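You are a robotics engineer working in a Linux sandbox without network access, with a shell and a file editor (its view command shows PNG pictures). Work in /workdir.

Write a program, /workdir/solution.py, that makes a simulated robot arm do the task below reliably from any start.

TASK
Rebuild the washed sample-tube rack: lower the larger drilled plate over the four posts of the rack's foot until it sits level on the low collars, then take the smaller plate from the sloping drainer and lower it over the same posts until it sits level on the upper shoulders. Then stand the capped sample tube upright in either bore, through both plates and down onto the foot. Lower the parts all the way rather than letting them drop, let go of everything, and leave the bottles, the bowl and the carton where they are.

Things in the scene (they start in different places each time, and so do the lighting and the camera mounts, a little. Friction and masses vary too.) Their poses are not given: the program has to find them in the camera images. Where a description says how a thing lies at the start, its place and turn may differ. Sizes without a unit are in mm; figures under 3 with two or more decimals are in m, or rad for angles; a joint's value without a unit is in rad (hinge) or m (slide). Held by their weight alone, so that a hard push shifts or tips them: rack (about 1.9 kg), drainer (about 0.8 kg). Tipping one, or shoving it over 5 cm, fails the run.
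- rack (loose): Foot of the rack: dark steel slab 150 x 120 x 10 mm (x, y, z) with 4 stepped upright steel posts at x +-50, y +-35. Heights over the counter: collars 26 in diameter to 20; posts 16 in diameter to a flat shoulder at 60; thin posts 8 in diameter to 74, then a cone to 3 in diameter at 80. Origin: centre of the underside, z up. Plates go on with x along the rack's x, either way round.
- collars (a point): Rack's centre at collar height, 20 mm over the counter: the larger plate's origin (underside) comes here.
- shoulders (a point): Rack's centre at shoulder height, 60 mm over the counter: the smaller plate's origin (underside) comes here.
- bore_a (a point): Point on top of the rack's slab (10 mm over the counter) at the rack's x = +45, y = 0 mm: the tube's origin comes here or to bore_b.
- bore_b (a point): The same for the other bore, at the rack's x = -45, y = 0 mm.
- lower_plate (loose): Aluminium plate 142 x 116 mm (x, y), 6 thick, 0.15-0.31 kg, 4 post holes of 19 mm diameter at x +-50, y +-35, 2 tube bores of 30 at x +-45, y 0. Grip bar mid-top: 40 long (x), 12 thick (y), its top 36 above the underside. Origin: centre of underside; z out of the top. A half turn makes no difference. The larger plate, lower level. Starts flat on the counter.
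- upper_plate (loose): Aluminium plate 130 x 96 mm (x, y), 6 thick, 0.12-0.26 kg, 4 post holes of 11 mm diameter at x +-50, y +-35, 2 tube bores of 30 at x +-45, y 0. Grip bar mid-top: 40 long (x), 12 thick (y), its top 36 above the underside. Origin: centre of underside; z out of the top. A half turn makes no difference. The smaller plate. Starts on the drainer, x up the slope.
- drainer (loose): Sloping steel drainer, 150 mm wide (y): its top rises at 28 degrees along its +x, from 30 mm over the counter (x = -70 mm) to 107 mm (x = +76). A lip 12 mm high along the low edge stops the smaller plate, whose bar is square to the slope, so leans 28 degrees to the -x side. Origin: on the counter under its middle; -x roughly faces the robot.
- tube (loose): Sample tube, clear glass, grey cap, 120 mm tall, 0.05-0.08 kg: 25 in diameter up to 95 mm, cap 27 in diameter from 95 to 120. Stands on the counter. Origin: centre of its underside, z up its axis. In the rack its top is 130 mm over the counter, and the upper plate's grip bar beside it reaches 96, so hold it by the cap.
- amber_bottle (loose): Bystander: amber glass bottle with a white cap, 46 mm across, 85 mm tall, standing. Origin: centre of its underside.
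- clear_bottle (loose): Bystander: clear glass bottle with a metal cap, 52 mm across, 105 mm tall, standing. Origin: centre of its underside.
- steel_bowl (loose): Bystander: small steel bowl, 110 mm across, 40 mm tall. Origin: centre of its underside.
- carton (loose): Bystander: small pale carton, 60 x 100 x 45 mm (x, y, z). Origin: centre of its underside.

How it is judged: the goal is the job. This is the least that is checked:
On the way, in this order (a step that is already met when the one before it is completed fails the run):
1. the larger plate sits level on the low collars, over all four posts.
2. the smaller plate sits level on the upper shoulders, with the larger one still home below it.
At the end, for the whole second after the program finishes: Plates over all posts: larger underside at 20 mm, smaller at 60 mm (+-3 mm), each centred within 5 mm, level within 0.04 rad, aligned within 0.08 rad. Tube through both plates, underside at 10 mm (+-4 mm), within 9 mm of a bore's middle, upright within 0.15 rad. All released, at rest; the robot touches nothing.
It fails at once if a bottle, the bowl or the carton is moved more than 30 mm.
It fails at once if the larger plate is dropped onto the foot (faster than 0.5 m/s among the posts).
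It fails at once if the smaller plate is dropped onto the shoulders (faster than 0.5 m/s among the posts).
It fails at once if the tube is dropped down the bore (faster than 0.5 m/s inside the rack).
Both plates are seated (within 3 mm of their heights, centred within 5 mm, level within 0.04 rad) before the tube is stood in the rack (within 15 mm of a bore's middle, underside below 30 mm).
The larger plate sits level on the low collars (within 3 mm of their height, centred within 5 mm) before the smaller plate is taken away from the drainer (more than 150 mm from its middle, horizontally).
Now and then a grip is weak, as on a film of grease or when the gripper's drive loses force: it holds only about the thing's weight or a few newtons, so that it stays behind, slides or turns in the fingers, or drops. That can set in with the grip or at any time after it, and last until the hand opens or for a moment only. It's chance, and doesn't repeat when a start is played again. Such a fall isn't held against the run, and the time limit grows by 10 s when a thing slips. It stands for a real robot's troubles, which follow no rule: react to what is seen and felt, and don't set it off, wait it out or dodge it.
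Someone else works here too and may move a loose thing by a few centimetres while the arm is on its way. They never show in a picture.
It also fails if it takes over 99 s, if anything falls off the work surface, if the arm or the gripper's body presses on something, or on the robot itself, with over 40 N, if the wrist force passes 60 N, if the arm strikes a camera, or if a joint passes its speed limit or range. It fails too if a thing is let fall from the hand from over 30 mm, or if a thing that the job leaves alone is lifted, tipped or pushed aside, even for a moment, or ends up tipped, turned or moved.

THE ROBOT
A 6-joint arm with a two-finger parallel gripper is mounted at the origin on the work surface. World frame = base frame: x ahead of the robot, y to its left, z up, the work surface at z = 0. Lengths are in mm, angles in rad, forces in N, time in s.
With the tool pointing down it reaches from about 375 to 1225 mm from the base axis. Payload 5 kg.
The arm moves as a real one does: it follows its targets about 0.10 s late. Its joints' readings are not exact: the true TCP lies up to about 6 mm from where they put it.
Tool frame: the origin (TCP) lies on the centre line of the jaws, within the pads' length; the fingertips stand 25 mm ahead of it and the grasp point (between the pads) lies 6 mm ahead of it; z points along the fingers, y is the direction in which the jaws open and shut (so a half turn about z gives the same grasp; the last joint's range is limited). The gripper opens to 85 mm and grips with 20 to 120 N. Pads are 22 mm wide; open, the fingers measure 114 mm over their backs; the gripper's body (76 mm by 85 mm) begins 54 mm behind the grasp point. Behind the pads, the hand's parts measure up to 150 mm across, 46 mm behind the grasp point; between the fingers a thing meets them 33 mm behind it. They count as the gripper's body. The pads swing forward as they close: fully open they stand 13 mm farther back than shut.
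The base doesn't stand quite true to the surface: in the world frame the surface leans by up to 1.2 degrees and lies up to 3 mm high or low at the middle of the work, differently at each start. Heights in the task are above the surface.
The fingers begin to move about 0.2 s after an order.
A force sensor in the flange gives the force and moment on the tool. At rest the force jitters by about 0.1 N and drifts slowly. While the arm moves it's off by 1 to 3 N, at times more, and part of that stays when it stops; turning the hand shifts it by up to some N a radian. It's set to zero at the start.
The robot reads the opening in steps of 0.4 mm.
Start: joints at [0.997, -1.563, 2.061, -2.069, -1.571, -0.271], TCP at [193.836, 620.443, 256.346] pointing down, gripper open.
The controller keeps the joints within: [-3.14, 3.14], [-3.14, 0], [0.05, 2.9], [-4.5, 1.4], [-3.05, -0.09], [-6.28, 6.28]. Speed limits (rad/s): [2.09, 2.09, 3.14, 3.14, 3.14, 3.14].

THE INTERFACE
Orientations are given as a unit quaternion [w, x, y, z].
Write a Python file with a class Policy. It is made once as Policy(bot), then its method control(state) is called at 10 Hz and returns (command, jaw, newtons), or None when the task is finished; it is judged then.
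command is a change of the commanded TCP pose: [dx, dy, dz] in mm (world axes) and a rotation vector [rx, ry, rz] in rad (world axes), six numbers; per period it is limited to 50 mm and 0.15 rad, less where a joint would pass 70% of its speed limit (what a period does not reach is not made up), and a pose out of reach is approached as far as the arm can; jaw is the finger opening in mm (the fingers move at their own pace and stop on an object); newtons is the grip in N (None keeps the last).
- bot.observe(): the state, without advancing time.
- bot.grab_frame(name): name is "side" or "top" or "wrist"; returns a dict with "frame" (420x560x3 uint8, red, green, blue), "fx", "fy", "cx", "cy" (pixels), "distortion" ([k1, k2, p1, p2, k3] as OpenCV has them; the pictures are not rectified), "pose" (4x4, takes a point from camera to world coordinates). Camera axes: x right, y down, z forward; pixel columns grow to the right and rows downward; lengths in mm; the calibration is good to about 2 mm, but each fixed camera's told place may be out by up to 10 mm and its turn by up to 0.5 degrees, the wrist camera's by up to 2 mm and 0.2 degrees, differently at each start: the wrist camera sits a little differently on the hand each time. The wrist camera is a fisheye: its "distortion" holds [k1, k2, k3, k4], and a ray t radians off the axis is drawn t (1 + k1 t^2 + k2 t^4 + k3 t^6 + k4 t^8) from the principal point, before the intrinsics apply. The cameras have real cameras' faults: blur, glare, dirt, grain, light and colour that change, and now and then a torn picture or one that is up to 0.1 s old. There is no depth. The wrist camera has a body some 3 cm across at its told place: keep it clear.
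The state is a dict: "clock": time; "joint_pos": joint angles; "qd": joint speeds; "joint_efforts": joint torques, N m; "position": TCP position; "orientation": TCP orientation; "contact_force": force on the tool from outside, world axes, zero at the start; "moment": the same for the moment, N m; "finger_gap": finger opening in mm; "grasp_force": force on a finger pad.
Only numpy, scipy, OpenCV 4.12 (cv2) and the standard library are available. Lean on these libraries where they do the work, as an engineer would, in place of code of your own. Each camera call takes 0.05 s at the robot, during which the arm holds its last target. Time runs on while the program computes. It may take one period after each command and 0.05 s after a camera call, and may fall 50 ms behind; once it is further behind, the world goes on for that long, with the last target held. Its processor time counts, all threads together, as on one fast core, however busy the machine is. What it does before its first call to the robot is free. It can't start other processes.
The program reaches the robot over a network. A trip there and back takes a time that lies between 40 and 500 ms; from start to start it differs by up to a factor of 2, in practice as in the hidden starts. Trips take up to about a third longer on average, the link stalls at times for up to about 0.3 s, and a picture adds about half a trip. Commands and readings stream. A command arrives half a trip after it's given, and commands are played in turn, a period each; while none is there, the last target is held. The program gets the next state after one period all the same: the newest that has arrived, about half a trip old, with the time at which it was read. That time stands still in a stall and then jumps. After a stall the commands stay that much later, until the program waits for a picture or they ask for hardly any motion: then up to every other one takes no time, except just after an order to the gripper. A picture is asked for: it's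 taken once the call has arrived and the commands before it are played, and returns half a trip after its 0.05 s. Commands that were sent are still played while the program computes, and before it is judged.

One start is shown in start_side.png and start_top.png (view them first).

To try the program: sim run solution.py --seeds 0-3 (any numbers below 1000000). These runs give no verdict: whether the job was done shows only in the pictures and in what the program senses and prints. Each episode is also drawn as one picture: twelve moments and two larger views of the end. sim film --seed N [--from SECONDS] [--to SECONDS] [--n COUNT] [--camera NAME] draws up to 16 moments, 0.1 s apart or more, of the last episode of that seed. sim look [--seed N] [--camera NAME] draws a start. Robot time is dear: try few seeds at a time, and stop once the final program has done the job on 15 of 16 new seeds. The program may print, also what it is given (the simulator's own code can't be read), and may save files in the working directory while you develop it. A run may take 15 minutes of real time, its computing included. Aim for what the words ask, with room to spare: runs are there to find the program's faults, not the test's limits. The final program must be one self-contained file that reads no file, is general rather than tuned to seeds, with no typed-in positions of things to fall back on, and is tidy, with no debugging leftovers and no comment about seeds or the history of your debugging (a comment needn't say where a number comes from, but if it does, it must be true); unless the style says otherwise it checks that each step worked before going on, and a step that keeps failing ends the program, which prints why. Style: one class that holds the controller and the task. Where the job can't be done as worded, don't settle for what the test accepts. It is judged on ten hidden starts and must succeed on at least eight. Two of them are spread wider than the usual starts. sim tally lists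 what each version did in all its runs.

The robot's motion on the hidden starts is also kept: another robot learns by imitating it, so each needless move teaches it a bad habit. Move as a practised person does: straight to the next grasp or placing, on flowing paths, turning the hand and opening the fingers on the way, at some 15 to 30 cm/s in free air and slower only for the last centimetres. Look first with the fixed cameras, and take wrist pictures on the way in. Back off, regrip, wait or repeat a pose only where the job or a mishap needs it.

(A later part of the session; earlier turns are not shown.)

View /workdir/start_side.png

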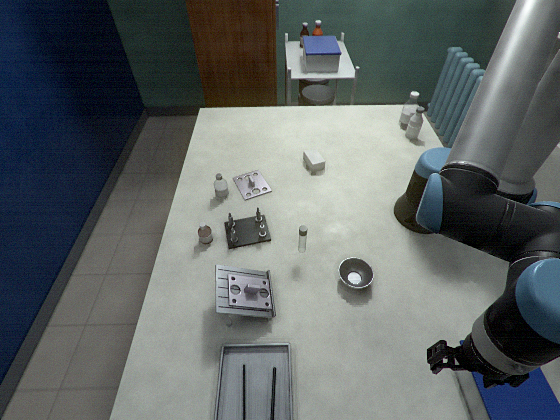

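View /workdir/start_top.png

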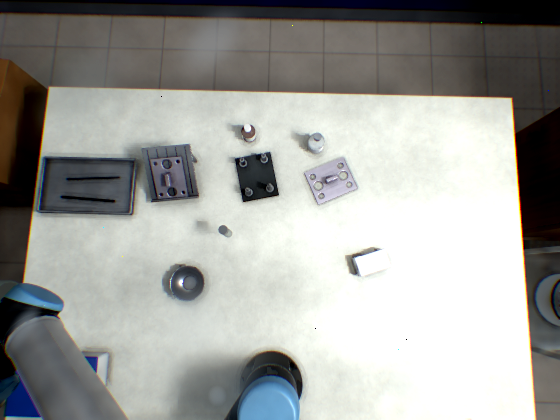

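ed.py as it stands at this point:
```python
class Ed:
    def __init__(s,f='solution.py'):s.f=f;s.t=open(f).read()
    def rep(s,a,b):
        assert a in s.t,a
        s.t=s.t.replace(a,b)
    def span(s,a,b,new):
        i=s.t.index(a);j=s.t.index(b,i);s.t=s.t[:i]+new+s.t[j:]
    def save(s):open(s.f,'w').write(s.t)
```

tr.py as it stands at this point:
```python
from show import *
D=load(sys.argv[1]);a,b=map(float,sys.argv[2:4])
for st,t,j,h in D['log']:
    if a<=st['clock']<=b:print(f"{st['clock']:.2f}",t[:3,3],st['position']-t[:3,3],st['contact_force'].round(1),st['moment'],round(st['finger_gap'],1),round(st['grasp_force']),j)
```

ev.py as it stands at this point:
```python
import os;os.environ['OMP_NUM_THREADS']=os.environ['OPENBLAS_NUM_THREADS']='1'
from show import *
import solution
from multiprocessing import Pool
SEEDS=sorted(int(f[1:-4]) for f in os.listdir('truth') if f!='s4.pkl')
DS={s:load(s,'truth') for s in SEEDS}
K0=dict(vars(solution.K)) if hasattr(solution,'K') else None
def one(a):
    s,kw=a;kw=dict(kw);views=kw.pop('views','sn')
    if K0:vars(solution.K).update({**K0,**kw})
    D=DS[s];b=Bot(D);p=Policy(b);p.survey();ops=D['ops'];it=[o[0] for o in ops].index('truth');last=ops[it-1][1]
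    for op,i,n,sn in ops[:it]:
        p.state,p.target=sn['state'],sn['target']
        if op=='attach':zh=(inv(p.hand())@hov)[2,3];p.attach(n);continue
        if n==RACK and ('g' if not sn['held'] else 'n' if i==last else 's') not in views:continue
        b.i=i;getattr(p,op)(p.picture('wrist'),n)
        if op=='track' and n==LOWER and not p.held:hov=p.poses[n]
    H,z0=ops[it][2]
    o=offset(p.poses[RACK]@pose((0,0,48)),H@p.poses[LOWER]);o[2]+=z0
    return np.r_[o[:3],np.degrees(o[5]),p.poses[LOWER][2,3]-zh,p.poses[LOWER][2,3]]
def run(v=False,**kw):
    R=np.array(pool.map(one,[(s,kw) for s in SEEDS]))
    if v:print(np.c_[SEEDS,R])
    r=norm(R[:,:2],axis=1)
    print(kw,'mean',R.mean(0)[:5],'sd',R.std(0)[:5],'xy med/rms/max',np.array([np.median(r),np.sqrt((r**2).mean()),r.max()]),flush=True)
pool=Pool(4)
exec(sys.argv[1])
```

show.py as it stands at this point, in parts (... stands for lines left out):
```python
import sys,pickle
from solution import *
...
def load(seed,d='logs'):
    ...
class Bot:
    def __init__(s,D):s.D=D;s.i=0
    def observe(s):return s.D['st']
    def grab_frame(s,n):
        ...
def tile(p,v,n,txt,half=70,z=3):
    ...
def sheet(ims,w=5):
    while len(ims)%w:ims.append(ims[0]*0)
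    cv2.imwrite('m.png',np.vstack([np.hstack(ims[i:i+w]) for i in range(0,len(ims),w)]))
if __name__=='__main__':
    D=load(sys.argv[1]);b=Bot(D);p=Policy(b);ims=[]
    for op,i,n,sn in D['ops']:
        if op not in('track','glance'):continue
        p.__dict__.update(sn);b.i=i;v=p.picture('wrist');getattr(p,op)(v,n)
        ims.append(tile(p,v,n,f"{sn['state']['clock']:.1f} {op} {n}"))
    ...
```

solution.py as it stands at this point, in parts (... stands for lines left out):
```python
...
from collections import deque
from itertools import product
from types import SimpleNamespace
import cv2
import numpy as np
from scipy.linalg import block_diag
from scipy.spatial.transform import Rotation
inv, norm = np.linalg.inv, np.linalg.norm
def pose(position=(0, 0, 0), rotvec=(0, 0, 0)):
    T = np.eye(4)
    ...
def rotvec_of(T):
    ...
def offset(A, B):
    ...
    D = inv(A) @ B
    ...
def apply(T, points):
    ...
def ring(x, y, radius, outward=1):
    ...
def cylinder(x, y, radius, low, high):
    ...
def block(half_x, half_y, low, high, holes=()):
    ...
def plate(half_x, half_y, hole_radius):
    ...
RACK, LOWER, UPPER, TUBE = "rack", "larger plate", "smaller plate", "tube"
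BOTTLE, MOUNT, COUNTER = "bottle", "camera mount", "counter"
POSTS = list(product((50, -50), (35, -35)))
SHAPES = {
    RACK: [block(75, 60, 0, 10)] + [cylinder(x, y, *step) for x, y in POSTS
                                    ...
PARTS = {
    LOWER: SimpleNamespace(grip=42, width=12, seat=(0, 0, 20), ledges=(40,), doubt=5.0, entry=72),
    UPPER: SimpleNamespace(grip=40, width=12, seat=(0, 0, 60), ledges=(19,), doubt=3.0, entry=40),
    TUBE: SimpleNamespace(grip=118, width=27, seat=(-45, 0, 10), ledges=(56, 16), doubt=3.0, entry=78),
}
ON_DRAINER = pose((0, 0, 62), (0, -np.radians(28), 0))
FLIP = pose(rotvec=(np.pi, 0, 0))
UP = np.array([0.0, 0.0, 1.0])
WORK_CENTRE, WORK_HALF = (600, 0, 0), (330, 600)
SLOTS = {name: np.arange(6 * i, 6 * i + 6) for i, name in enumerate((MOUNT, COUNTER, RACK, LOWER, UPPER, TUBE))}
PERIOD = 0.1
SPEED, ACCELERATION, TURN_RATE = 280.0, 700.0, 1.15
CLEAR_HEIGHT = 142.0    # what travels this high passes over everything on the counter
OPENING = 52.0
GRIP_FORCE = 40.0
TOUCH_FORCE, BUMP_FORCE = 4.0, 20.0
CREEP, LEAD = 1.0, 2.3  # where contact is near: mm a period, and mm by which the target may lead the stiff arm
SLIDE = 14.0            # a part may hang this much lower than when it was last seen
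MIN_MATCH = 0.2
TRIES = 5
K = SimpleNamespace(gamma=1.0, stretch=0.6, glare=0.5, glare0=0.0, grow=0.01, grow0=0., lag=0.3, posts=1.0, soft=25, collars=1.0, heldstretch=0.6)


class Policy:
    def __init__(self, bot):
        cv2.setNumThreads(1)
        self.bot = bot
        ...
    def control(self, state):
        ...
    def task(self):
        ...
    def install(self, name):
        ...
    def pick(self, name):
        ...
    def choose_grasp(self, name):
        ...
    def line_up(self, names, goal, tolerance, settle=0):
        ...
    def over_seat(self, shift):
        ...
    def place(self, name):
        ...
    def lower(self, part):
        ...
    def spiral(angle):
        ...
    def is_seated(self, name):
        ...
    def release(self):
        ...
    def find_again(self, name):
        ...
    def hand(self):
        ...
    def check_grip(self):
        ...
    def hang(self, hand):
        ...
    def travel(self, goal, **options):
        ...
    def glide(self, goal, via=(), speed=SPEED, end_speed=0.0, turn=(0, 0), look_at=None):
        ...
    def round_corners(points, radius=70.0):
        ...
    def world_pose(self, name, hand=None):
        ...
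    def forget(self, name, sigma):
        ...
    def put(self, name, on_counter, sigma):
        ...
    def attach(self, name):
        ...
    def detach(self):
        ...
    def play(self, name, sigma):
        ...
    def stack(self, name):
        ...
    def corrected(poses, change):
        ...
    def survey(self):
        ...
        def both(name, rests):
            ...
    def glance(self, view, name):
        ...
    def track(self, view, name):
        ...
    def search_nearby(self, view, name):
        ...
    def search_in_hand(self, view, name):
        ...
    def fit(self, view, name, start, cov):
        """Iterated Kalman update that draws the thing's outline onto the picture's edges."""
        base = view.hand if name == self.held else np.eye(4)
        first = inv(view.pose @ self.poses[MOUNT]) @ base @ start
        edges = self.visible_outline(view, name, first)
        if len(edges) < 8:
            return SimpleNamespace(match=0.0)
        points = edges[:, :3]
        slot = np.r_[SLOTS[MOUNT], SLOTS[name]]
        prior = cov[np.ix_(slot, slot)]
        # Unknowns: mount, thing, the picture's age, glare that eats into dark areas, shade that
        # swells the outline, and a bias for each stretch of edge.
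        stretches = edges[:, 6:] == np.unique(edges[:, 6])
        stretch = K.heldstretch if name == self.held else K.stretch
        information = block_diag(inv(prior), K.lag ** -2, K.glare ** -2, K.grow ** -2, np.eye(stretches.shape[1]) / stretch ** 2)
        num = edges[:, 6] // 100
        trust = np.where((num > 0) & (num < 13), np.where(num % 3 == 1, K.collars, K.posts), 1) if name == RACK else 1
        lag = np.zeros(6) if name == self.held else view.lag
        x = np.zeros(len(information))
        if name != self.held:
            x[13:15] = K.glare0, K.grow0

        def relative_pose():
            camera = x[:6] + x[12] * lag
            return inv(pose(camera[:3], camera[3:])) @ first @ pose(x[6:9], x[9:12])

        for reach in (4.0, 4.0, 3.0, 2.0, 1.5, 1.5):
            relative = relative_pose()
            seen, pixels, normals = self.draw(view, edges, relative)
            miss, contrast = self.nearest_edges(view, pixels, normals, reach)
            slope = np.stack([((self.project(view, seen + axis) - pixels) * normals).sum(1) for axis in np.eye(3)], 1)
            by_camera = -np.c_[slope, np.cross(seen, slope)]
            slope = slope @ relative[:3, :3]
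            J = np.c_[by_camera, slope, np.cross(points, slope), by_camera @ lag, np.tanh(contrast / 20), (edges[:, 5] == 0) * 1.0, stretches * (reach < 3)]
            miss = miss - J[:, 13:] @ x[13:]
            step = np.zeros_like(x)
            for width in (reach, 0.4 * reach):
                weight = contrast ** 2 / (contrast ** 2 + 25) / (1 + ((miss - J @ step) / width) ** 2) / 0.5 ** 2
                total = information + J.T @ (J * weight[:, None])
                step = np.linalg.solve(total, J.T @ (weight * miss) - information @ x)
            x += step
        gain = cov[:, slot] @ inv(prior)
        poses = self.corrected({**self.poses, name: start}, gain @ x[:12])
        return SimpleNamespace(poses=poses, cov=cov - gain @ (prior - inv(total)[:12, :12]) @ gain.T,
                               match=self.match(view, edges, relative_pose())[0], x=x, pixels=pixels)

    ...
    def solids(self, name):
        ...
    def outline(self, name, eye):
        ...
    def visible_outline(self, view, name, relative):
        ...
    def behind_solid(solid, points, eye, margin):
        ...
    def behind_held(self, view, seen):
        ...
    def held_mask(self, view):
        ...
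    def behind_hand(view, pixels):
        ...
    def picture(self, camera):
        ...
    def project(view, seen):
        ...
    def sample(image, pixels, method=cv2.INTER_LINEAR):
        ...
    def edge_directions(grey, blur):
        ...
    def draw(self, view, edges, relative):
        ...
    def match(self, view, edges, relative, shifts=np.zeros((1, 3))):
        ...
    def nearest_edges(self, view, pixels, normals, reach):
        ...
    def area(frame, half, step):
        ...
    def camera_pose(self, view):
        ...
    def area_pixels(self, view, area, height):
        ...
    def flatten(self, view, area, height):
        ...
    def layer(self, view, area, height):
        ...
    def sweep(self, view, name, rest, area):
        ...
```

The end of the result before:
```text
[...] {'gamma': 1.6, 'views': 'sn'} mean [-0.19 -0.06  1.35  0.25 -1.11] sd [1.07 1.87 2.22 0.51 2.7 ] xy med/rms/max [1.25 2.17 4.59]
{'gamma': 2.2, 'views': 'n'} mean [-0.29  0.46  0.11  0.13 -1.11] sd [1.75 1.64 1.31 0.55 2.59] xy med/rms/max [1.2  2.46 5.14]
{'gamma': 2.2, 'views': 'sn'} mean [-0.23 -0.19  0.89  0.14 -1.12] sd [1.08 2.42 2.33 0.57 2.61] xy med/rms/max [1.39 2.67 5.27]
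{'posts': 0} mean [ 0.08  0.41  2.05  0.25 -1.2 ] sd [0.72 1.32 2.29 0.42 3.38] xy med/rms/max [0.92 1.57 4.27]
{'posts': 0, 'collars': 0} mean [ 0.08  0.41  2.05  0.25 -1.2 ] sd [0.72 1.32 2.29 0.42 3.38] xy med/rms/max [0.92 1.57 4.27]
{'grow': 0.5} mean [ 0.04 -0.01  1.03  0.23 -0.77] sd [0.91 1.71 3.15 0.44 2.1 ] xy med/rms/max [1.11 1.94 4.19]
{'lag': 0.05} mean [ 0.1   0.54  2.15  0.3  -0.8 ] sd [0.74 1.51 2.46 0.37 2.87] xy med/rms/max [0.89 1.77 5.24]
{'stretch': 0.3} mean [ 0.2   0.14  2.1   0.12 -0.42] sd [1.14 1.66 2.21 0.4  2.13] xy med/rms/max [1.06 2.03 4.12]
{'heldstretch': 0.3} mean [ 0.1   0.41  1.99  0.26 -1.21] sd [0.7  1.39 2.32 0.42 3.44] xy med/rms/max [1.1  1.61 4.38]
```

```bash
cd /workdir; python3 - <<'E'
from ed import Ed
e=Ed();e.rep("weight = contrast ** 2 / (contrast ** 2 + 25)","weight = trust * contrast ** 2 / (contrast ** 2 + K.soft)");e.save()
e=Ed('ev.py')
e.rep("b.i=i;getattr(p,op)(p.picture('wrist'),n)","b.i=i;v=p.picture('wrist');getattr(p,op)(v,n)\n        if show and show==n[0]+('n' if i==last else 's' if p.held else op[0]):cv2.imwrite(f'/tmp/t{s}.png',tile(p,v,n,f'{s} {p.info[0].match:.2f} {p.info[1].match:.2f} {p.info[2].match:.2f}',60,4))")
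e.rep("views=kw.pop('views','sn')","views=kw.pop('views','sn');show=kw.pop('show',None)")
e.rep("    r=norm(R","    if 'show' in kw:sheet([cv2.imread(f'/tmp/t{s}.png') for s in SEEDS][:16],4)\n    r=norm(R")
e.save()
E
python3 ev.py "run(1,views='n',show='rn',gamma=2.2)"
```

View /workdir/m.png

```text
[[ 0.    0.88  0.45  0.69 -0.08 -8.07 36.23]
 [ 1.    3.4  -1.92  0.9  -0.58 -1.15 37.62]
 [ 2.   -1.51  4.91 -0.13  0.08 -1.45 37.48]
 [ 3.   -1.59  0.44 -1.46  0.17  1.   44.75]
 [ 5.   -0.6  -0.39  1.81  0.57  1.69 47.89]
 [ 6.    0.83  0.29  1.53  0.46 -0.24 42.78]
 [ 7.   -3.5   0.98 -1.84 -0.19 -1.52 40.44]
 [ 8.    0.87  0.83 -0.58 -0.89 -1.05 40.19]
 [ 9.   -1.54 -1.17  1.75  0.38  0.78 44.37]
 [10.   -0.89  0.15 -1.73  1.24  1.   43.15]
 [11.    0.45  0.54  0.25  0.26 -3.16 36.65]]
{'views': 'n', 'show': 'rn', 'gamma': 2.2} mean [-0.29  0.46  0.11  0.13 -1.11] sd [1.75 1.64 1.31 0.55 2.59] xy med/rms/max [1.2  2.46 5.14]
```

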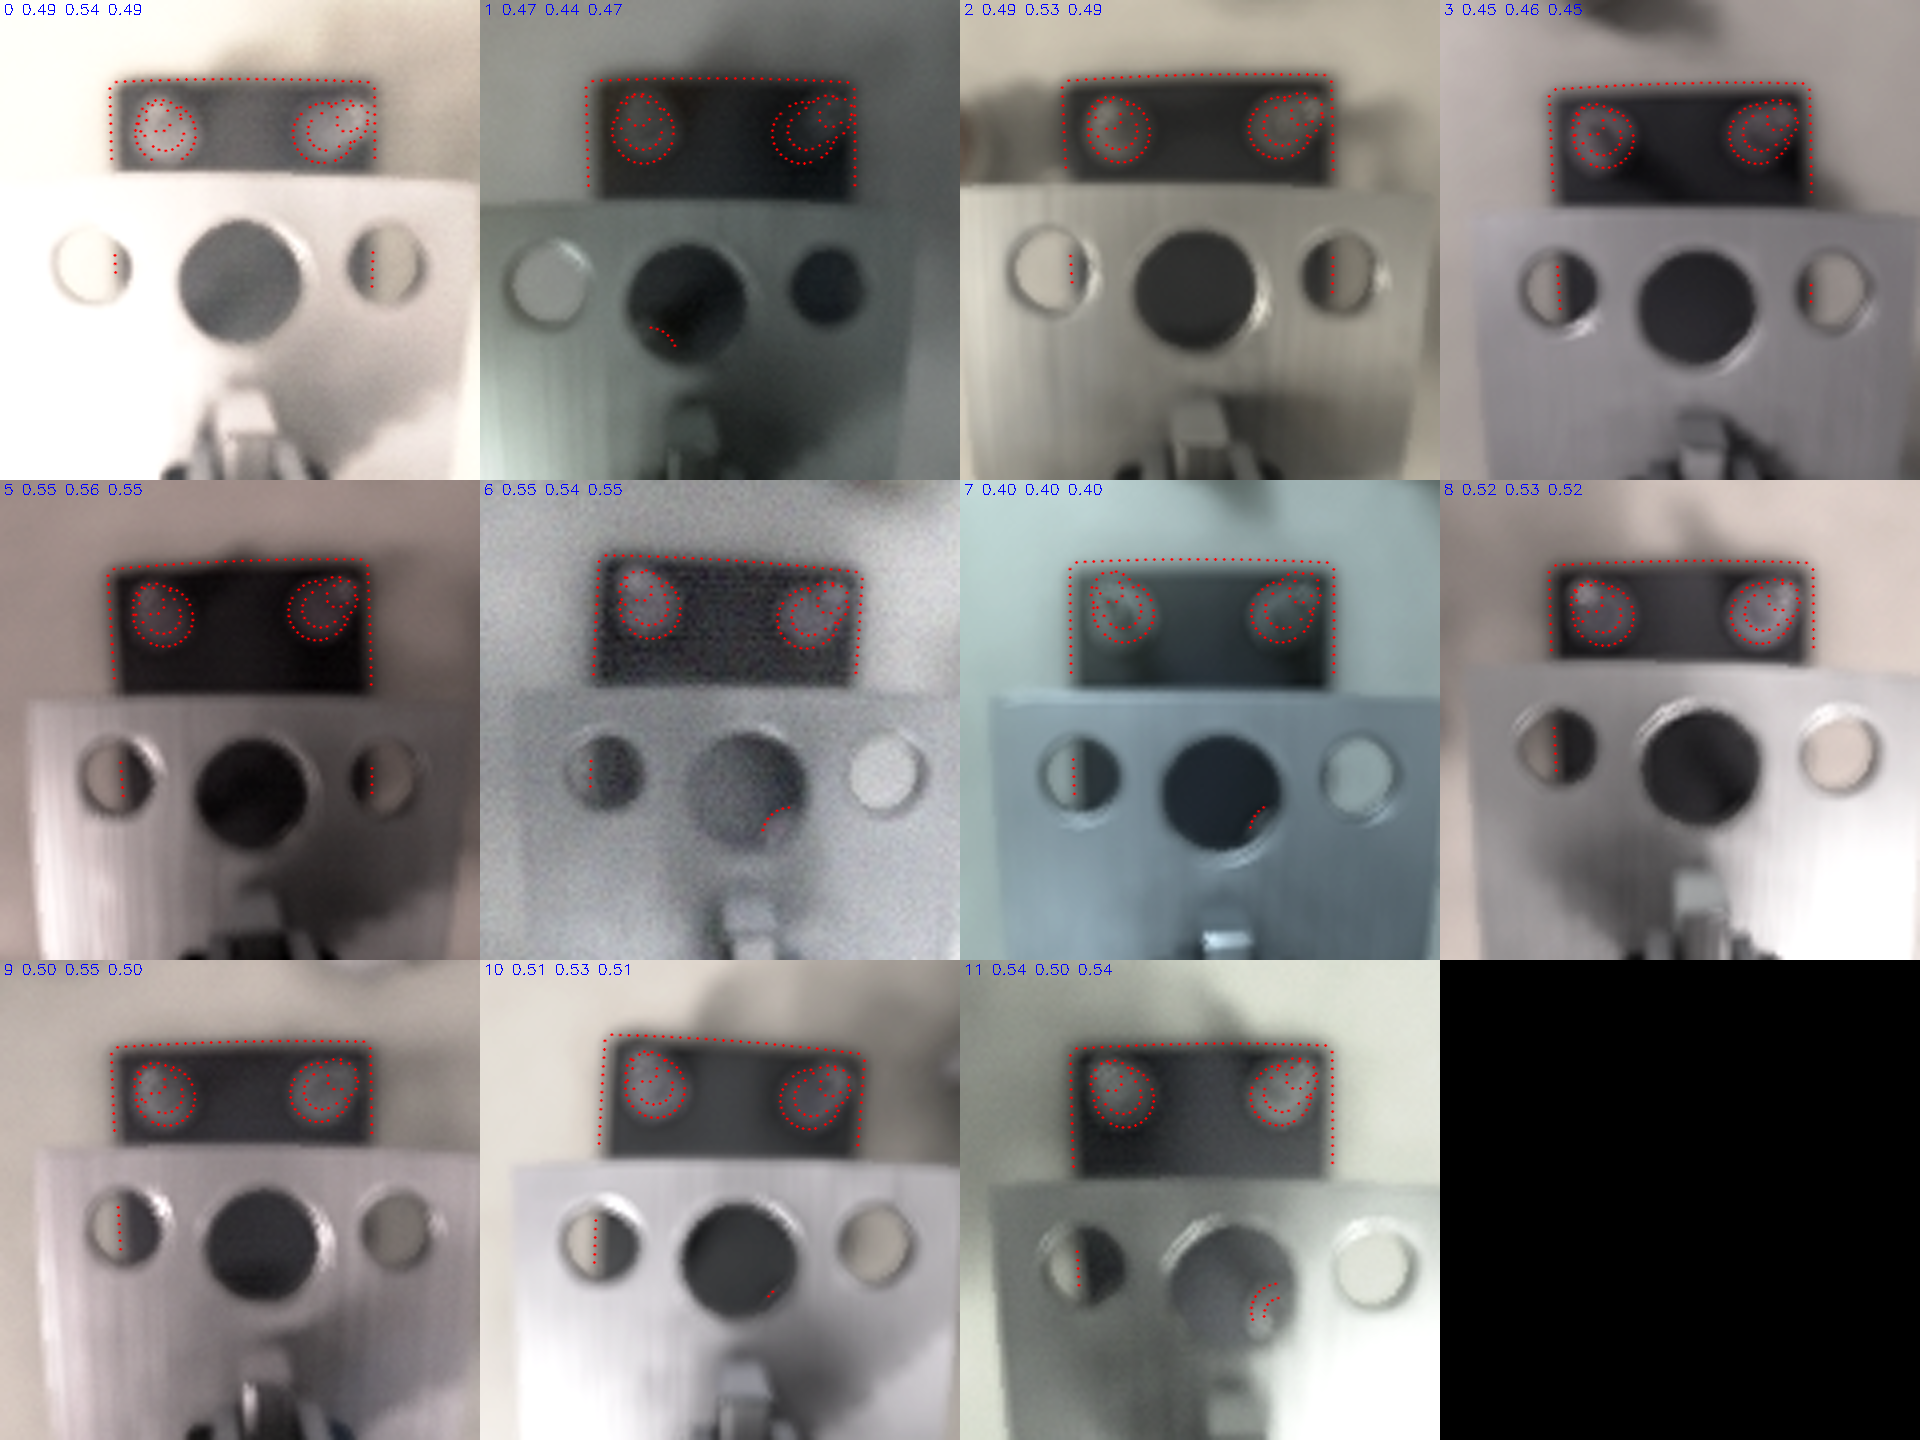

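```bash
cd /workdir; python3 - <<'E'
from ed import Ed
e=Ed()
e.span("        stretch = K.held","        lag = np.zeros",'''        ids = np.unique(edges[:, 6])
        num = ids // 100
        stretch = np.where(ids % 100 < 4, K.rim, K.hole) if name != self.held else np.where(ids % 100 < 4, K.hrim, K.hhole)
        if name == RACK:
            stretch = np.where(num == 0, K.slab, np.where(num > 12, stretch, np.where(num % 3 == 1, K.collars, np.where(ids % 100 > 40, K.sides, K.posts))))
        elif name != TUBE:
            stretch = np.where(num == 1, K.bar, stretch)
        information = block_diag(inv(prior), K.lag ** -2, K.glare ** -2, K.grow ** -2, np.diag(stretch ** -2.0))
        trust = 1
''')
e.span("K = Simple","\n","K = SimpleNamespace(gamma=1.6, glare=0.5, glare0=0.0, grow=0.01, grow0=0., lag=0.3, posts=9, sides=9, soft=25, collars=.6, slab=.4, rim=.6, hole=.6, hrim=.4, hhole=.6, bar=9)")
e.save()
E
python3 ev.py "
run(1);run(1,views='n');run(views='gsn');run(views='gn')
for v in ('n','sn'):
  for kw in (dict(gamma=1),dict(gamma=2.2),dict(sides=.8),dict(grow=.5),dict(collars=.3),dict(collars=2),dict(glare=.2),dict(glare=1),dict(lag=.05),dict(soft=4),dict(hhole=.3,hrim=.6),dict(hhole=1,hrim=.2),dict(rim=1.5)):run(views=v,**kw)
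"
```

```text
[[ 0.    1.19  0.89  0.5   0.15 -8.07 36.61]
 [ 1.    1.2   0.35  1.82  0.01 -0.73 37.95]
 [ 2.   -1.14  4.89  3.02  0.25 -2.66 37.19]
 [ 3.   -1.51 -2.4  -2.    0.15  1.04 44.59]
 [ 5.   -2.28  0.7  -0.41  0.88  1.06 47.04]
 [ 6.    0.14 -0.11  1.72  0.54 -0.26 42.28]
 [ 7.   -0.49  0.42 -0.22 -0.07 -2.11 39.6 ]
 [ 8.   -0.43  0.82  0.46 -0.42 -0.57 40.24]
 [ 9.   -2.05 -1.13  7.44 -0.03  0.22 44.05]
 [10.    0.31  0.88 -0.94  1.    0.71 42.53]
 [11.    0.23  0.55 -0.35  0.63 -4.1  36.42]]
{} mean [-0.44  0.53  1.    0.28 -1.41] sd [1.14 1.68 2.44 0.41 2.62] xy med/rms/max [1.25 2.15 5.02]
[[ 0.    1.01  0.41  0.2   0.28 -8.05 36.62]
 [ 1.    2.67 -1.13  2.07  0.12 -0.76 37.92]
 [ 2.   -2.42  5.06  0.18  0.34 -2.57 37.27]
 [ 3.   -1.93  0.36 -2.43  0.33  1.08 44.63]
 [ 5.   -0.91 -0.06  0.42  0.69  0.97 46.94]
 [ 6.   -0.01  0.46  1.85  0.12 -0.27 42.26]
 [ 7.   -0.64  0.21 -1.41  0.05 -2.04 39.67]
 [ 8.   -0.    0.5  -1.25 -0.77 -0.58 40.23]
 [ 9.   -0.7  -0.88 -0.68  0.59  0.42 44.25]
 [10.   -0.22  0.45 -2.61  1.22  0.74 42.57]
 [11.    0.23  0.55 -0.35  0.63 -4.1  36.42]]
{'views': 'n'} mean [-0.27  0.54 -0.37  0.33 -1.38] sd [1.31 1.53 1.46 0.47 2.62] xy med/rms/max [0.91 2.1  5.61]
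{'views': 'gsn'} mean [-0.45  0.68  1.28  0.18 -1.43] sd [1.11 1.69 2.35 0.5  2.6 ] xy med/rms/max [1.47 2.18 5.02]
{'views': 'gn'} mean [-0.32  0.72  0.31  0.19 -1.41] sd [1.34 1.58 1.41 0.73 2.6 ] xy med/rms/max [1.12 2.22 5.61]
{'views': 'n', 'gamma': 1} mean [ 0.21  0.56  0.74  0.38 -1.43] sd [1.27 1.82 1.8  0.51 3.16] xy med/rms/max [0.84 2.3  5.77]
{'views': 'n', 'gamma': 2.2} mean [-0.42  0.78 -1.11  0.14 -0.59] sd [0.96 1.58 1.56 0.49 1.22] xy med/rms/max [1.05 2.05 5.86]
{'views': 'n', 'sides': 0.8} mean [-0.15  0.47 -0.69  0.32 -1.37] sd [1.34 1.51 1.56 0.46 2.62] xy med/rms/max [0.83 2.08 5.38]
{'views': 'n', 'grow': 0.5} mean [-0.37  0.54 -0.66  0.41 -1.54] sd [1.06 1.4  2.45 0.47 2.41] xy med/rms/max [1.04 1.87 5.06]
{'views': 'n', 'collars': 0.3} mean [-0.39  0.56 -0.25  0.25 -1.38] sd [1.36 1.49 1.44 0.46 2.62] xy med/rms/max [0.93 2.13 5.59]
{'views': 'n', 'collars': 2} mean [-0.01  0.5  -0.63  0.4  -1.37] sd [1.24 1.57 1.8  0.48 2.62] xy med/rms/max [0.89 2.06 5.6 ]
{'views': 'n', 'glare': 0.2} mean [-0.28  0.45 -0.41  0.39 -0.97] sd [1.03 1.76 1.36 0.48 2.96] xy med/rms/max [0.76 2.11 5.6 ]
{'views': 'n', 'glare': 1} mean [-0.14  0.57 -0.39  0.24 -0.65] sd [1.4  1.46 1.6  0.55 1.51] xy med/rms/max [0.95 2.11 5.35]
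{'views': 'n', 'lag': 0.05} mean [-0.15  0.47 -0.14  0.37 -0.91] sd [1.35 1.48 1.43 0.46 2.22] xy med/rms/max [0.96 2.06 5.31]
{'views': 'n', 'soft': 4} mean [-0.35  0.66 -1.05  0.37 -0.55] sd [0.96 1.39 1.56 0.52 1.75] xy med/rms/max [0.97 1.85 5.13]
{'views': 'n', 'hhole': 0.3, 'hrim': 0.6} mean [-0.33  0.53 -0.32  0.4  -1.44] sd [1.15 1.54 1.6  0.48 2.65] xy med/rms/max [0.94 2.03 5.62]
{'views': 'n', 'hhole': 1, 'hrim': 0.2} mean [-0.22  0.59 -0.46  0.35 -1.31] sd [1.46 1.53 1.34 0.46 2.63] xy med/rms/max [0.95 2.21 5.7 ]
{'views': 'n', 'rim': 1.5} mean [-0.3   0.56 -0.15  0.32 -1.92] sd [1.23 1.55 1.22 0.48 2.91] xy med/rms/max [0.87 2.08 5.53]
{'views': 'sn', 'gamma': 1} mean [-0.15  0.77  2.02  0.18 -1.46] sd [0.96 1.72 2.84 0.37 3.14] xy med/rms/max [1.14 2.12 5.85]
{'views': 'sn', 'gamma': 2.2} mean [-0.49  0.34 -0.09  0.16 -0.61] sd [0.92 2.09 1.89 0.51 1.23] xy med/rms/max [1.33 2.36 4.84]
{'views': 'sn', 'sides': 0.8} mean [-0.33  0.31  0.39  0.27 -1.39] sd [1.11 1.71 2.52 0.44 2.61] xy med/rms/max [1.12 2.09 4.75]
{'views': 'sn', 'grow': 0.5} mean [-0.46  0.36 -0.36  0.33 -1.53] sd [0.83 1.53 2.05 0.46 2.43] xy med/rms/max [0.82 1.84 4.45]
{'views': 'sn', 'collars': 0.3} mean [-0.37  0.63  0.42  0.29 -1.39] sd [1.13 1.63 1.48 0.4  2.63] xy med/rms/max [1.06 2.11 4.78]
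{'views': 'sn', 'collars': 2} mean [-0.37  0.18  0.38  0.36 -1.39] sd [0.98 1.84 2.45 0.41 2.61] xy med/rms/max [1.37 2.13 5.15]
{'views': 'sn', 'glare': 0.2} mean [-0.25  0.54  0.36  0.31 -0.98] sd [0.97 1.66 1.22 0.39 2.96] xy med/rms/max [0.97 2.01 4.88]
{'views': 'sn', 'glare': 1} mean [-0.5   0.48  1.11  0.27 -0.68] sd [1.07 1.65 2.57 0.41 1.52] xy med/rms/max [0.98 2.08 4.96]
{'views': 'sn', 'lag': 0.05} mean [-0.32  0.58  1.15  0.32 -0.93] sd [1.08 1.7  2.47 0.41 2.22] xy med/rms/max [1.33 2.12 5.72]
{'views': 'sn', 'soft': 4} mean [-0.56  0.46  0.93  0.25 -0.58] sd [1.16 1.79 2.64 0.41 1.78] xy med/rms/max [1.34 2.25 4.86]
{'views': 'sn', 'hhole': 0.3, 'hrim': 0.6} mean [-0.4   0.44  0.84  0.28 -1.46] sd [1.09 1.71 2.48 0.4  2.65] xy med/rms/max [1.29 2.11 5.03]
{'views': 'sn', 'hhole': 1, 'hrim': 0.2} mean [-0.42  0.59  0.84  0.28 -1.34] sd [1.27 1.75 2.33 0.41 2.63] xy med/rms/max [1.57 2.29 5.16]
{'views': 'sn', 'rim': 1.5} mean [-0.4   0.6   0.65  0.31 -1.94] sd [0.99 1.56 1.28 0.44 2.92] xy med/rms/max [0.98 1.99 4.99]
```

```bash
cd /workdir; cat > tg.py <<'E'
from show import *
from itertools import groupby
for s in map(int,sys.argv[1:]):
    D=load(s);o=[]
    for h,g in groupby(D['log'],key=lambda l:l[3]):
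        g=list(g)
        if h:o.append(f"{h[:3]} F{np.percentile([l[0]['grasp_force'] for l in g[2:]],[0,50,100]).round()} gap{np.percentile([l[0]['finger_gap'] for l in g[2:]],[0,100]).round(1)}")
    print(s,*o)
E
python3 tg.py 4 5 6 7 8 9 10 11; python3 tr.py 9 7.2 8.6; python3 tr.py 9 17 22 | awk 'NR%3==0'; python3 tr.py 11 10.4 14.2;python3 tr.py 11 41.8 45
```

```bash
cd /workdir; cat > tt.py <<'E'
from show import *
ims=[]
for s in (0,2,3,5,6,7,8,10,11):
    D=load(s)
    for op,i,n,sn in [o for o in D['ops'] if o[0]=='track' and o[2]==TUBE==o[3]['held']][:2]:
        ims.append(cv2.resize(D['frames'][i][1]['frame'][190:285,250:335,::-1],None,fx=4,fy=4,interpolation=cv2.INTER_CUBIC))
sheet(ims,6)
E
python3 tt.py
```

View /workdir/m.png

```text
4 lar F[39. 41. 56.] gap[11.  11.4]
5 lar F[41. 41. 45.] gap[10.7 10.7] sma F[43. 43. 45.] gap[11. 11.] tub F[39. 39. 41.] gap[25.6 25.6]
6 lar F[41. 41. 47.] gap[11. 11.] sma F[43. 43. 45.] gap[11. 11.] tub F[39. 39. 41.] gap[25.6 25.6]
7 lar F[41. 41. 47.] gap[11. 11.] sma F[42. 42. 43.] gap[11. 11.] tub F[39. 39. 40.] gap[25.6 25.6]
8 lar F[40. 40. 44.] gap[11. 11.] sma F[42. 42. 44.] gap[11. 11.] tub F[39. 39. 40.] gap[26. 26.]
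9 lar F[28. 29. 44.] gap[10.3 11. ]
10 lar F[41. 41. 46.] gap[11. 11.] sma F[42. 42. 44.] gap[11. 11.] tub F[39. 39. 41.] gap[25.6 25.6]
11 lar F[39. 39. 43.] gap[11.4 11.4] sma F[41. 41. 43.] gap[11. 11.] tub F[10. 10. 43.] gap[25.6 26.7]
7.50 [ 553.2  -414.     53.23] [ 0.  0. -0.] [-4.2 -1.4 -0.5] [ 0.02 -0.07  0.08] 37.4 0 0.0
7.60 [ 553.2  -414.     53.23] [ 0.  0. -0.] [-4.2 -1.4 -0.3] [ 0.02 -0.05  0.09] 22.4 0 0.0
7.70 [ 553.25 -413.94   56.76] [ 0.09 -0.21 -3.33] [-3.8 -1.4 -0.7] [ 0.05 -0.15  0.09] 10.7 42 0.0
7.80 [ 553.39 -413.79   66.98] [ -0.09  -0.32 -13.61] [-4.1 -1.2  1.3] [-0.02 -0.11  0.08] 10.7 42 0.0
7.90 [ 553.63 -413.53   84.14] [ -0.5   -0.34 -30.15] [-4.3 -0.9 -2.6] [ 0.03 -0.05  0.08] 10.7 42 0.0
8.00 [ 553.96 -413.17  108.17] [ -0.92  -0.47 -49.75] [-4.5 -1.1 -3.2] [ 0.03 -0.06  0.09] 10.7 42 0.0
8.10 [ 554.46 -411.71  135.81] [ -1.3   -1.76 -66.61] [-4.7 -1.7 -3.3] [ 0.02 -0.05  0.08] 11.0 29 0.0
8.20 [ 555.8  -402.94  161.89] [ -2.33 -10.33 -74.99] [-3.5 -2.2 -3.8] [ 0.02 -0.07  0.1 ] 11.0 29 0.0
8.30 [ 558.3  -383.42  180.9 ] [ -4.34 -29.5  -71.47] [-4.1 -1.8 -2.7] [-0.01 -0.06  0.09] 11.0 29 0.0
8.40 [ 561.46 -357.27  188.96] [ -6.75 -53.13 -53.46] [-4.7 -2.4 -2.9] [-0.15 -0.05  0.08] 11.0 29 0.0
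8.50 [ 564.68 -329.76  189.86] [ -8.34 -71.29 -29.16] [-5.3 -2.5  0.1] [-0.25 -0.05  0.1 ] 11.0 29 0.0
8.60 [ 567.9  -302.22  189.8 ] [ -8.97 -80.07 -10.68] [-5.2 -2.5  0.2] [-0.18 -0.07  0.09] 11.0 29 0.0
17.21 [648.55   3.04  97.46] [-0.67 -0.04 -0.12] [-2.3 -2.1 -2. ] [0.08 0.   0.05] 11.0 28 0.0
17.51 [649.15   3.13  97.46] [-0.71 -0.06 -0.13] [-2.3 -2.3 -1.8] [ 0.05 -0.    0.06] 11.0 28 0.0
17.81 [649.74   3.22  97.46] [-0.77 -0.02 -0.17] [-3.  -1.8 -1.5] [0.17 0.15 0.02] 11.0 28 0.0
18.11 [650.33   3.31  97.46] [-0.79 -0.01 -0.19] [-3.1 -1.7 -1.8] [ 0.17  0.2  -0.  ] 11.0 28 0.0
18.41 [650.93   3.4   97.47] [-0.8  -0.01 -0.2 ] [-3.  -1.7 -2. ] [0.18 0.2  0.  ] 11.0 28 0.0
18.71 [651.52   3.49  97.47] [-0.81 -0.02 -0.2 ] [-3.2 -1.8 -2. ] [0.16 0.22 0.01] 11.0 28 0.0
19.01 [652.11   3.58  97.47] [-0.81 -0.01 -0.21] [-3.4 -1.5 -1.7] [0.17 0.23 0.01] 11.0 28 0.0
19.31 [647.96   2.95  97.45] [ 3.93  0.71 -0.19] [-2.9 -1.9 -1.6] [ 0.16  0.24 -0.  ] 11.0 28 0.0
19.61 [647.76   2.92  97.45] [ 0.17  0.1  -0.11] [-1.9 -1.7 -1.6] [ 0.16 -0.12  0.03] 11.0 28 0.0
19.91 [647.17   2.83  97.45] [ 0.52  0.14 -0.09] [-1.5 -2.  -1.5] [ 0.17 -0.13  0.03] 11.0 28 0.0
20.21 [646.58   2.74  97.45] [ 0.52  0.14 -0.09] [-1.6 -1.9 -1.6] [ 0.17 -0.12  0.03] 11.0 28 0.0
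20.51 [645.98   2.65  97.45] [ 0.53  0.14 -0.09] [-1.4 -1.8 -1.5] [ 0.18 -0.14  0.01] 11.0 28 0.0
20.81 [645.39   2.56  97.44] [ 0.53  0.14 -0.08] [-1.5 -1.8 -1.7] [ 0.18 -0.14  0.01] 11.0 28 0.0
21.11 [644.8    2.47  97.44] [ 0.53  0.14 -0.08] [-1.5 -1.8 -1.7] [ 0.17 -0.16  0.02] 11.0 28 0.0
21.41 [644.2    2.38  97.44] [ 0.54  0.13 -0.08] [-1.3 -1.6 -1.9] [ 0.13 -0.2   0.02] 11.0 28 0.0
21.71 [643.61   2.29  97.44] [ 0.55  0.12 -0.07] [-1.3 -1.6 -1.9] [ 0.11 -0.25  0.02] 11.0 28 0.0
10.47 [458.02 -84.64 103.53] [-0.12  0.05  2.26] [-1.3  2.2 -1.5] [-0.07 -0.03  0.03] 11.4 39 0.0
10.57 [458.01 -84.63 102.81] [-0.08  0.02  2.3 ] [-1.3  2.  -1.5] [-0.07 -0.03  0.01] 11.4 39 0.0
10.68 [458.   -84.61 101.86] [-0.08  0.02  2.3 ] [-1.2  2.  -1. ] [-0.07 -0.03  0.02] 11.4 39 0.0
10.78 [457.99 -84.6  100.96] [-0.09  0.03  2.3 ] [-1.6  1.7 -1.7] [-0.07 -0.03  0.02] 11.4 39 0.0
10.87 [457.98 -84.59 100.21] [-0.08  0.02  2.3 ] [-1.5  1.7 -1.4] [-0.06 -0.03  0.02] 11.4 39 0.0
10.97 [457.97 -84.57  99.23] [-0.08  0.02  2.3 ] [-1.2  1.5 -1.4] [-0.06 -0.03  0.02] 11.4 39 0.0
11.07 [457.96 -84.56  98.38] [-0.08  0.03  2.3 ] [-1.2  1.4 -1.1] [-0.05 -0.04  0.01] 11.4 39 0.0
11.18 [457.96 -84.54  97.53] [-0.08  0.02  2.3 ] [-1.5  1.8 -1.4] [-0.07 -0.03  0.02] 11.4 39 0.0
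11.28 [457.95 -84.53  96.62] [-0.08  0.03  2.3 ] [-1.2  1.3 -1.3] [-0.07 -0.03  0.01] 11.4 39 0.0
11.37 [457.94 -84.52  95.85] [-0.06  0.01  2.3 ] [-1.   2.1  1.4] [0.01 0.02 0.  ] 11.4 39 0.0
11.47 [458.5  -84.29  97.19] [-0.25 -0.45  0.49] [-4.   4.3 15.6] [ 0.41  1.1  -0.02] 11.4 41 0.0
11.57 [458.49 -83.46  96.87] [ 0.29 -1.61  0.47] [-6.2  6.1 29.2] [ 0.76  1.94 -0.05] 11.4 43 0.0
11.68 [457.67 -83.12  97.03] [ 1.37 -2.01  0.45] [-6.2  0.5 19.3] [-0.83  1.88 -0.04] 11.4 42 0.0
11.78 [456.89 -83.4   97.25] [ 2.27 -1.22  0.46] [-1.3 -0.5 11.3] [-0.9   0.44  0.04] 11.4 41 0.0
11.88 [456.36 -84.03  97.21] [2.56 0.01 0.47] [ 0.2 -0.1 10.3] [-0.66 -0.04  0.04] 11.4 41 0.0
11.97 [456.2  -84.84  97.27] [1.96 1.06 0.49] [1.2 1.2 8.5] [-0.3  -0.4   0.06] 11.4 40 0.0
12.07 [456.42 -85.63  97.29] [0.99 1.65 0.51] [0.8 3.2 9.9] [ 0.18 -0.15  0.03] 11.4 40 0.0
12.17 [456.97 -86.25  97.29] [0.04 1.72 0.52] [-0.3  4.2 11.3] [0.42 0.08 0.01] 11.4 41 0.0
12.27 [457.71 -86.59  97.3 ] [-0.81  1.37  0.53] [ 0.1  6.8 12.1] [ 1.19 -0.01 -0.16] 11.4 41 0.0
12.38 [458.52 -86.61  97.3 ] [-1.33  0.75  0.52] [-0.5  9.  13.8] [ 1.84  0.17 -0.16] 11.4 41 0.0
12.47 [459.29 -86.33  97.31] [-1.59 -0.02  0.51] [-1.   8.1 14. ] [ 1.64  0.36 -0.15] 11.4 41 0.0
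12.57 [459.9  -85.79  97.29] [-1.55 -0.84  0.5 ] [-4.9  8.  16.3] [ 1.51  1.33 -0.16] 11.4 42 0.0
12.67 [460.28 -85.07  97.3 ] [-1.23 -1.61  0.49] [-5.4  4.9 14.1] [ 0.65  1.4  -0.13] 11.4 41 0.0
12.78 [460.4  -84.27  97.33] [-0.57 -2.25  0.47] [-4.3  0.7 10.7] [-0.53  1.1  -0.02] 11.4 41 0.0
12.88 [460.25 -83.47  97.35] [ 0.16 -2.56  0.46] [-3.   0.2  9.5] [-0.73  0.75  0.  ] 11.4 41 0.0
12.97 [459.85 -82.76  97.37] [ 0.89 -2.54  0.45] [-2.   0.4  8.3] [-0.7   0.5   0.03] 11.4 40 0.0
13.07 [459.26 -82.21  97.36] [ 1.52 -2.26  0.45] [-1.5  0.4  6.7] [-0.6   0.28  0.04] 11.4 40 0.0
13.18 [458.52 -81.87  97.29] [ 1.96 -1.75  0.45] [-1.   1.   4.4] [-0.42  0.08  0.05] 11.4 40 0.0
13.28 [458.51 -81.85  96.29] [ 1.17 -0.79  1.1 ] [-1.4  2.  -1.3] [ 0.02 -0.11  0.02] 11.4 39 0.0
13.38 [458.5  -81.83  95.29] [ 0.55 -0.27  2.02] [ 0.8  2.1 -1.7] [ 0.08 -0.7   0.03] 11.4 39 0.0
13.47 [458.73 -81.75  94.76] [ 0.1  -0.19  2.3 ] [ 2.2  2.8 -0.6] [ 0.21 -1.14  0.05] 11.4 39 0.0
13.57 [458.96 -81.66  94.04] [-0.08 -0.27  2.3 ] [2.4 2.8 2.2] [ 0.38 -1.14  0.05] 11.4 40 0.0
13.68 [459.2  -81.58  93.11] [-0.3  -0.28  2.3 ] [ 2.3  2.5 -0.9] [ 0.16 -1.16 -0.08] 11.4 39 0.0
13.78 [459.19 -81.57  92.39] [-0.18 -0.2   2.3 ] [ 1.   2.1 -0.9] [ 0.05 -0.77 -0.07] 11.4 39 0.0
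13.87 [459.1  -81.43  83.39] [ 0.01 -0.24 10.51] [-0.4  1.9 -1.2] [-0.05 -0.44 -0.04] 11.4 39 0.0
13.97 [459.05 -81.35  78.1 ] [ 0.13 -0.23 14.91] [-0.2  2.1 -1.6] [-0.07 -0.32 -0.02] 11.4 39 0.0
14.07 [459.03 -81.32  75.98] [ 0.3  -0.29 13.25] [-1.5  1.8 -0.1] [-0.06 -0.06  0.01] 11.4 39 0.0
14.18 [459.02 -81.3   74.98] [ 0.22 -0.18  7.47] [ 0.9  1.1 -1. ] [-0.22 -0.82 -0.09] 11.4 39 0.0
41.88 [418.05 -72.37 185.06] [-0.02  0.02  2.29] [-1.9  1.7 -0.1] [-0.02 -0.04  0.02] 26.7 10 0.0
41.98 [418.05 -72.37 184.21] [-0.02  0.02  2.3 ] [-1.9  2.  -0. ] [-0.03 -0.02  0.02] 26.7 10 0.0
42.08 [418.04 -72.36 183.36] [-0.01  0.01  2.3 ] [-1.9  2.2  0.2] [-0.03 -0.03  0.02] 26.7 10 0.0
42.17 [418.04 -72.36 182.44] [-0.02  0.02  2.3 ] [-1.7  2.2 -0.1] [-0.02 -0.03  0.02] 26.7 10 0.0
42.27 [418.03 -72.36 181.58] [-0.02  0.01  2.3 ] [-1.2  1.8 -0.2] [-0.02 -0.03  0.02] 26.7 10 0.0
42.38 [418.03 -72.36 180.7 ] [-0.01  0.01  2.3 ] [-1.3  1.6  0.1] [-0.02 -0.03  0.02] 26.7 10 0.0
42.48 [417.98 -72.35 171.7 ] [ 0.03  0.01 10.41] [-1.3  2.  -0.1] [-0.02 -0.02  0.02] 26.7 10 0.0
42.58 [417.92 -72.34 162.7 ] [ 0.08 -0.   18.53] [-1.5  1.5  0.1] [-0.02 -0.01  0.03] 26.7 10 0.0
42.67 [417.88 -72.34 154.29] [ 0.33 -0.15 22.75] [-1.8  1.7  0.5] [-0.03 -0.03  0.02] 26.7 10 0.0
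42.77 [417.86 -72.33 150.93] [ 0.21 -0.09 18.44] [-2.   1.7  0.2] [-0.03 -0.03  0.02] 26.7 10 0.0
42.88 [417.85 -72.33 149.59] [ 0.07 -0.02 10.29] [-1.8  2.1  0. ] [-0.03 -0.04  0.02] 26.7 10 0.0
42.97 [417.84 -72.33 148.69] [-0.11  0.08  5.15] [-2.1  2.1 -0.5] [-0.02 -0.02  0.01] 26.7 10 0.0
43.08 [417.84 -72.33 148.26] [-0.12  0.08  2.3 ] [-2.3  2.1 -0.4] [-0.01 -0.02  0.02] 26.7 10 0.0
43.17 [417.84 -72.33 147.26] [-0.06  0.04  2.04] [-1.6  1.4 -0.5] [-0.02 -0.03  0.02] 26.7 10 0.0
43.27 [417.83 -72.33 146.26] [-0.04  0.03  2.27] [-1.9  1.5  0. ] [-0.03 -0.03  0.03] 26.7 10 0.0
43.38 [417.83 -72.33 145.54] [-0.01  0.01  2.3 ] [-1.8  1.2  0. ] [-0.02 -0.03  0.02] 26.7 10 0.0
43.47 [417.82 -72.33 144.66] [-0.01  0.01  2.3 ] [-1.7  1.4 -0.4] [-0.01 -0.02  0.01] 26.7 10 0.0
43.58 [417.82 -72.33 143.7 ] [-0.02  0.02  2.3 ] [-1.8  1.3 -0.3] [-0.02 -0.02  0.02] 26.7 10 0.0
43.67 [417.81 -72.32 142.89] [-0.02  0.02  2.3 ] [-2.1  1.2 -0.1] [-0.03 -0.02  0.02] 26.7 10 0.0
43.77 [417.81 -72.32 141.99] [-0.01  0.01  2.3 ] [-1.8  1.6 -0.2] [-0.03 -0.02  0.03] 26.7 10 0.0
43.88 [417.8  -72.32 141.1 ] [-0.02  0.02  2.3 ] [-2.1  1.7 -0.2] [-0.03 -0.02  0.02] 26.7 10 0.0
43.97 [417.8  -72.32 140.31] [-0.02  0.02  2.3 ] [-1.7  1.8 -0.4] [-0.02 -0.03  0.02] 26.7 10 0.0
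44.08 [417.79 -72.32 139.35] [-0.02  0.02  2.3 ] [-1.7  1.9 -0.5] [-0.02 -0.02  0.02] 26.7 10 0.0
44.17 [417.79 -72.32 138.5 ] [-0.02  0.02  2.3 ] [-1.3  1.7 -0.2] [-0.03 -0.03  0.02] 26.7 10 0.0
44.27 [417.78 -72.32 137.71] [-0.01  0.01  2.3 ] [-1.8  2.1  0.1] [-0.03 -0.03  0.03] 26.7 10 0.0
44.38 [417.78 -72.32 136.74] [-0.02  0.02  2.3 ] [-1.7  1.8 -0.2] [-0.02 -0.03  0.02] 26.7 10 0.0
44.48 [417.77 -72.32 135.9 ] [-0.02  0.02  2.3 ] [-2.   1.6 -0.2] [-0.03 -0.03  0.01] 26.7 10 0.0
44.57 [417.77 -72.32 135.11] [-0.01  0.01  2.3 ] [-2.2  1.7  0.1] [-0.02 -0.03  0.02] 26.7 10 0.0
44.67 [417.76 -72.32 134.13] [-0.02  0.02  2.3 ] [-1.6  1.6  0.3] [-0.02 -0.03  0.03] 26.7 10 0.0
44.77 [417.76 -72.31 133.3 ] [-0.02  0.02  2.3 ] [-1.6  1.7 -0.1] [-0.02 -0.02  0.01] 26.7 10 0.0
44.88 [417.75 -72.31 132.43] [-0.01  0.01  2.3 ] [-1.4  1.2 -0.1] [-0.02 -0.03  0.02] 26.7 10 0.0
44.98 [417.75 -72.31 131.52] [-0.02  0.02  2.3 ] [-1.6  1.6 -0.2] [-0.03 -0.03  0.03] 26.7 10 0.0
```

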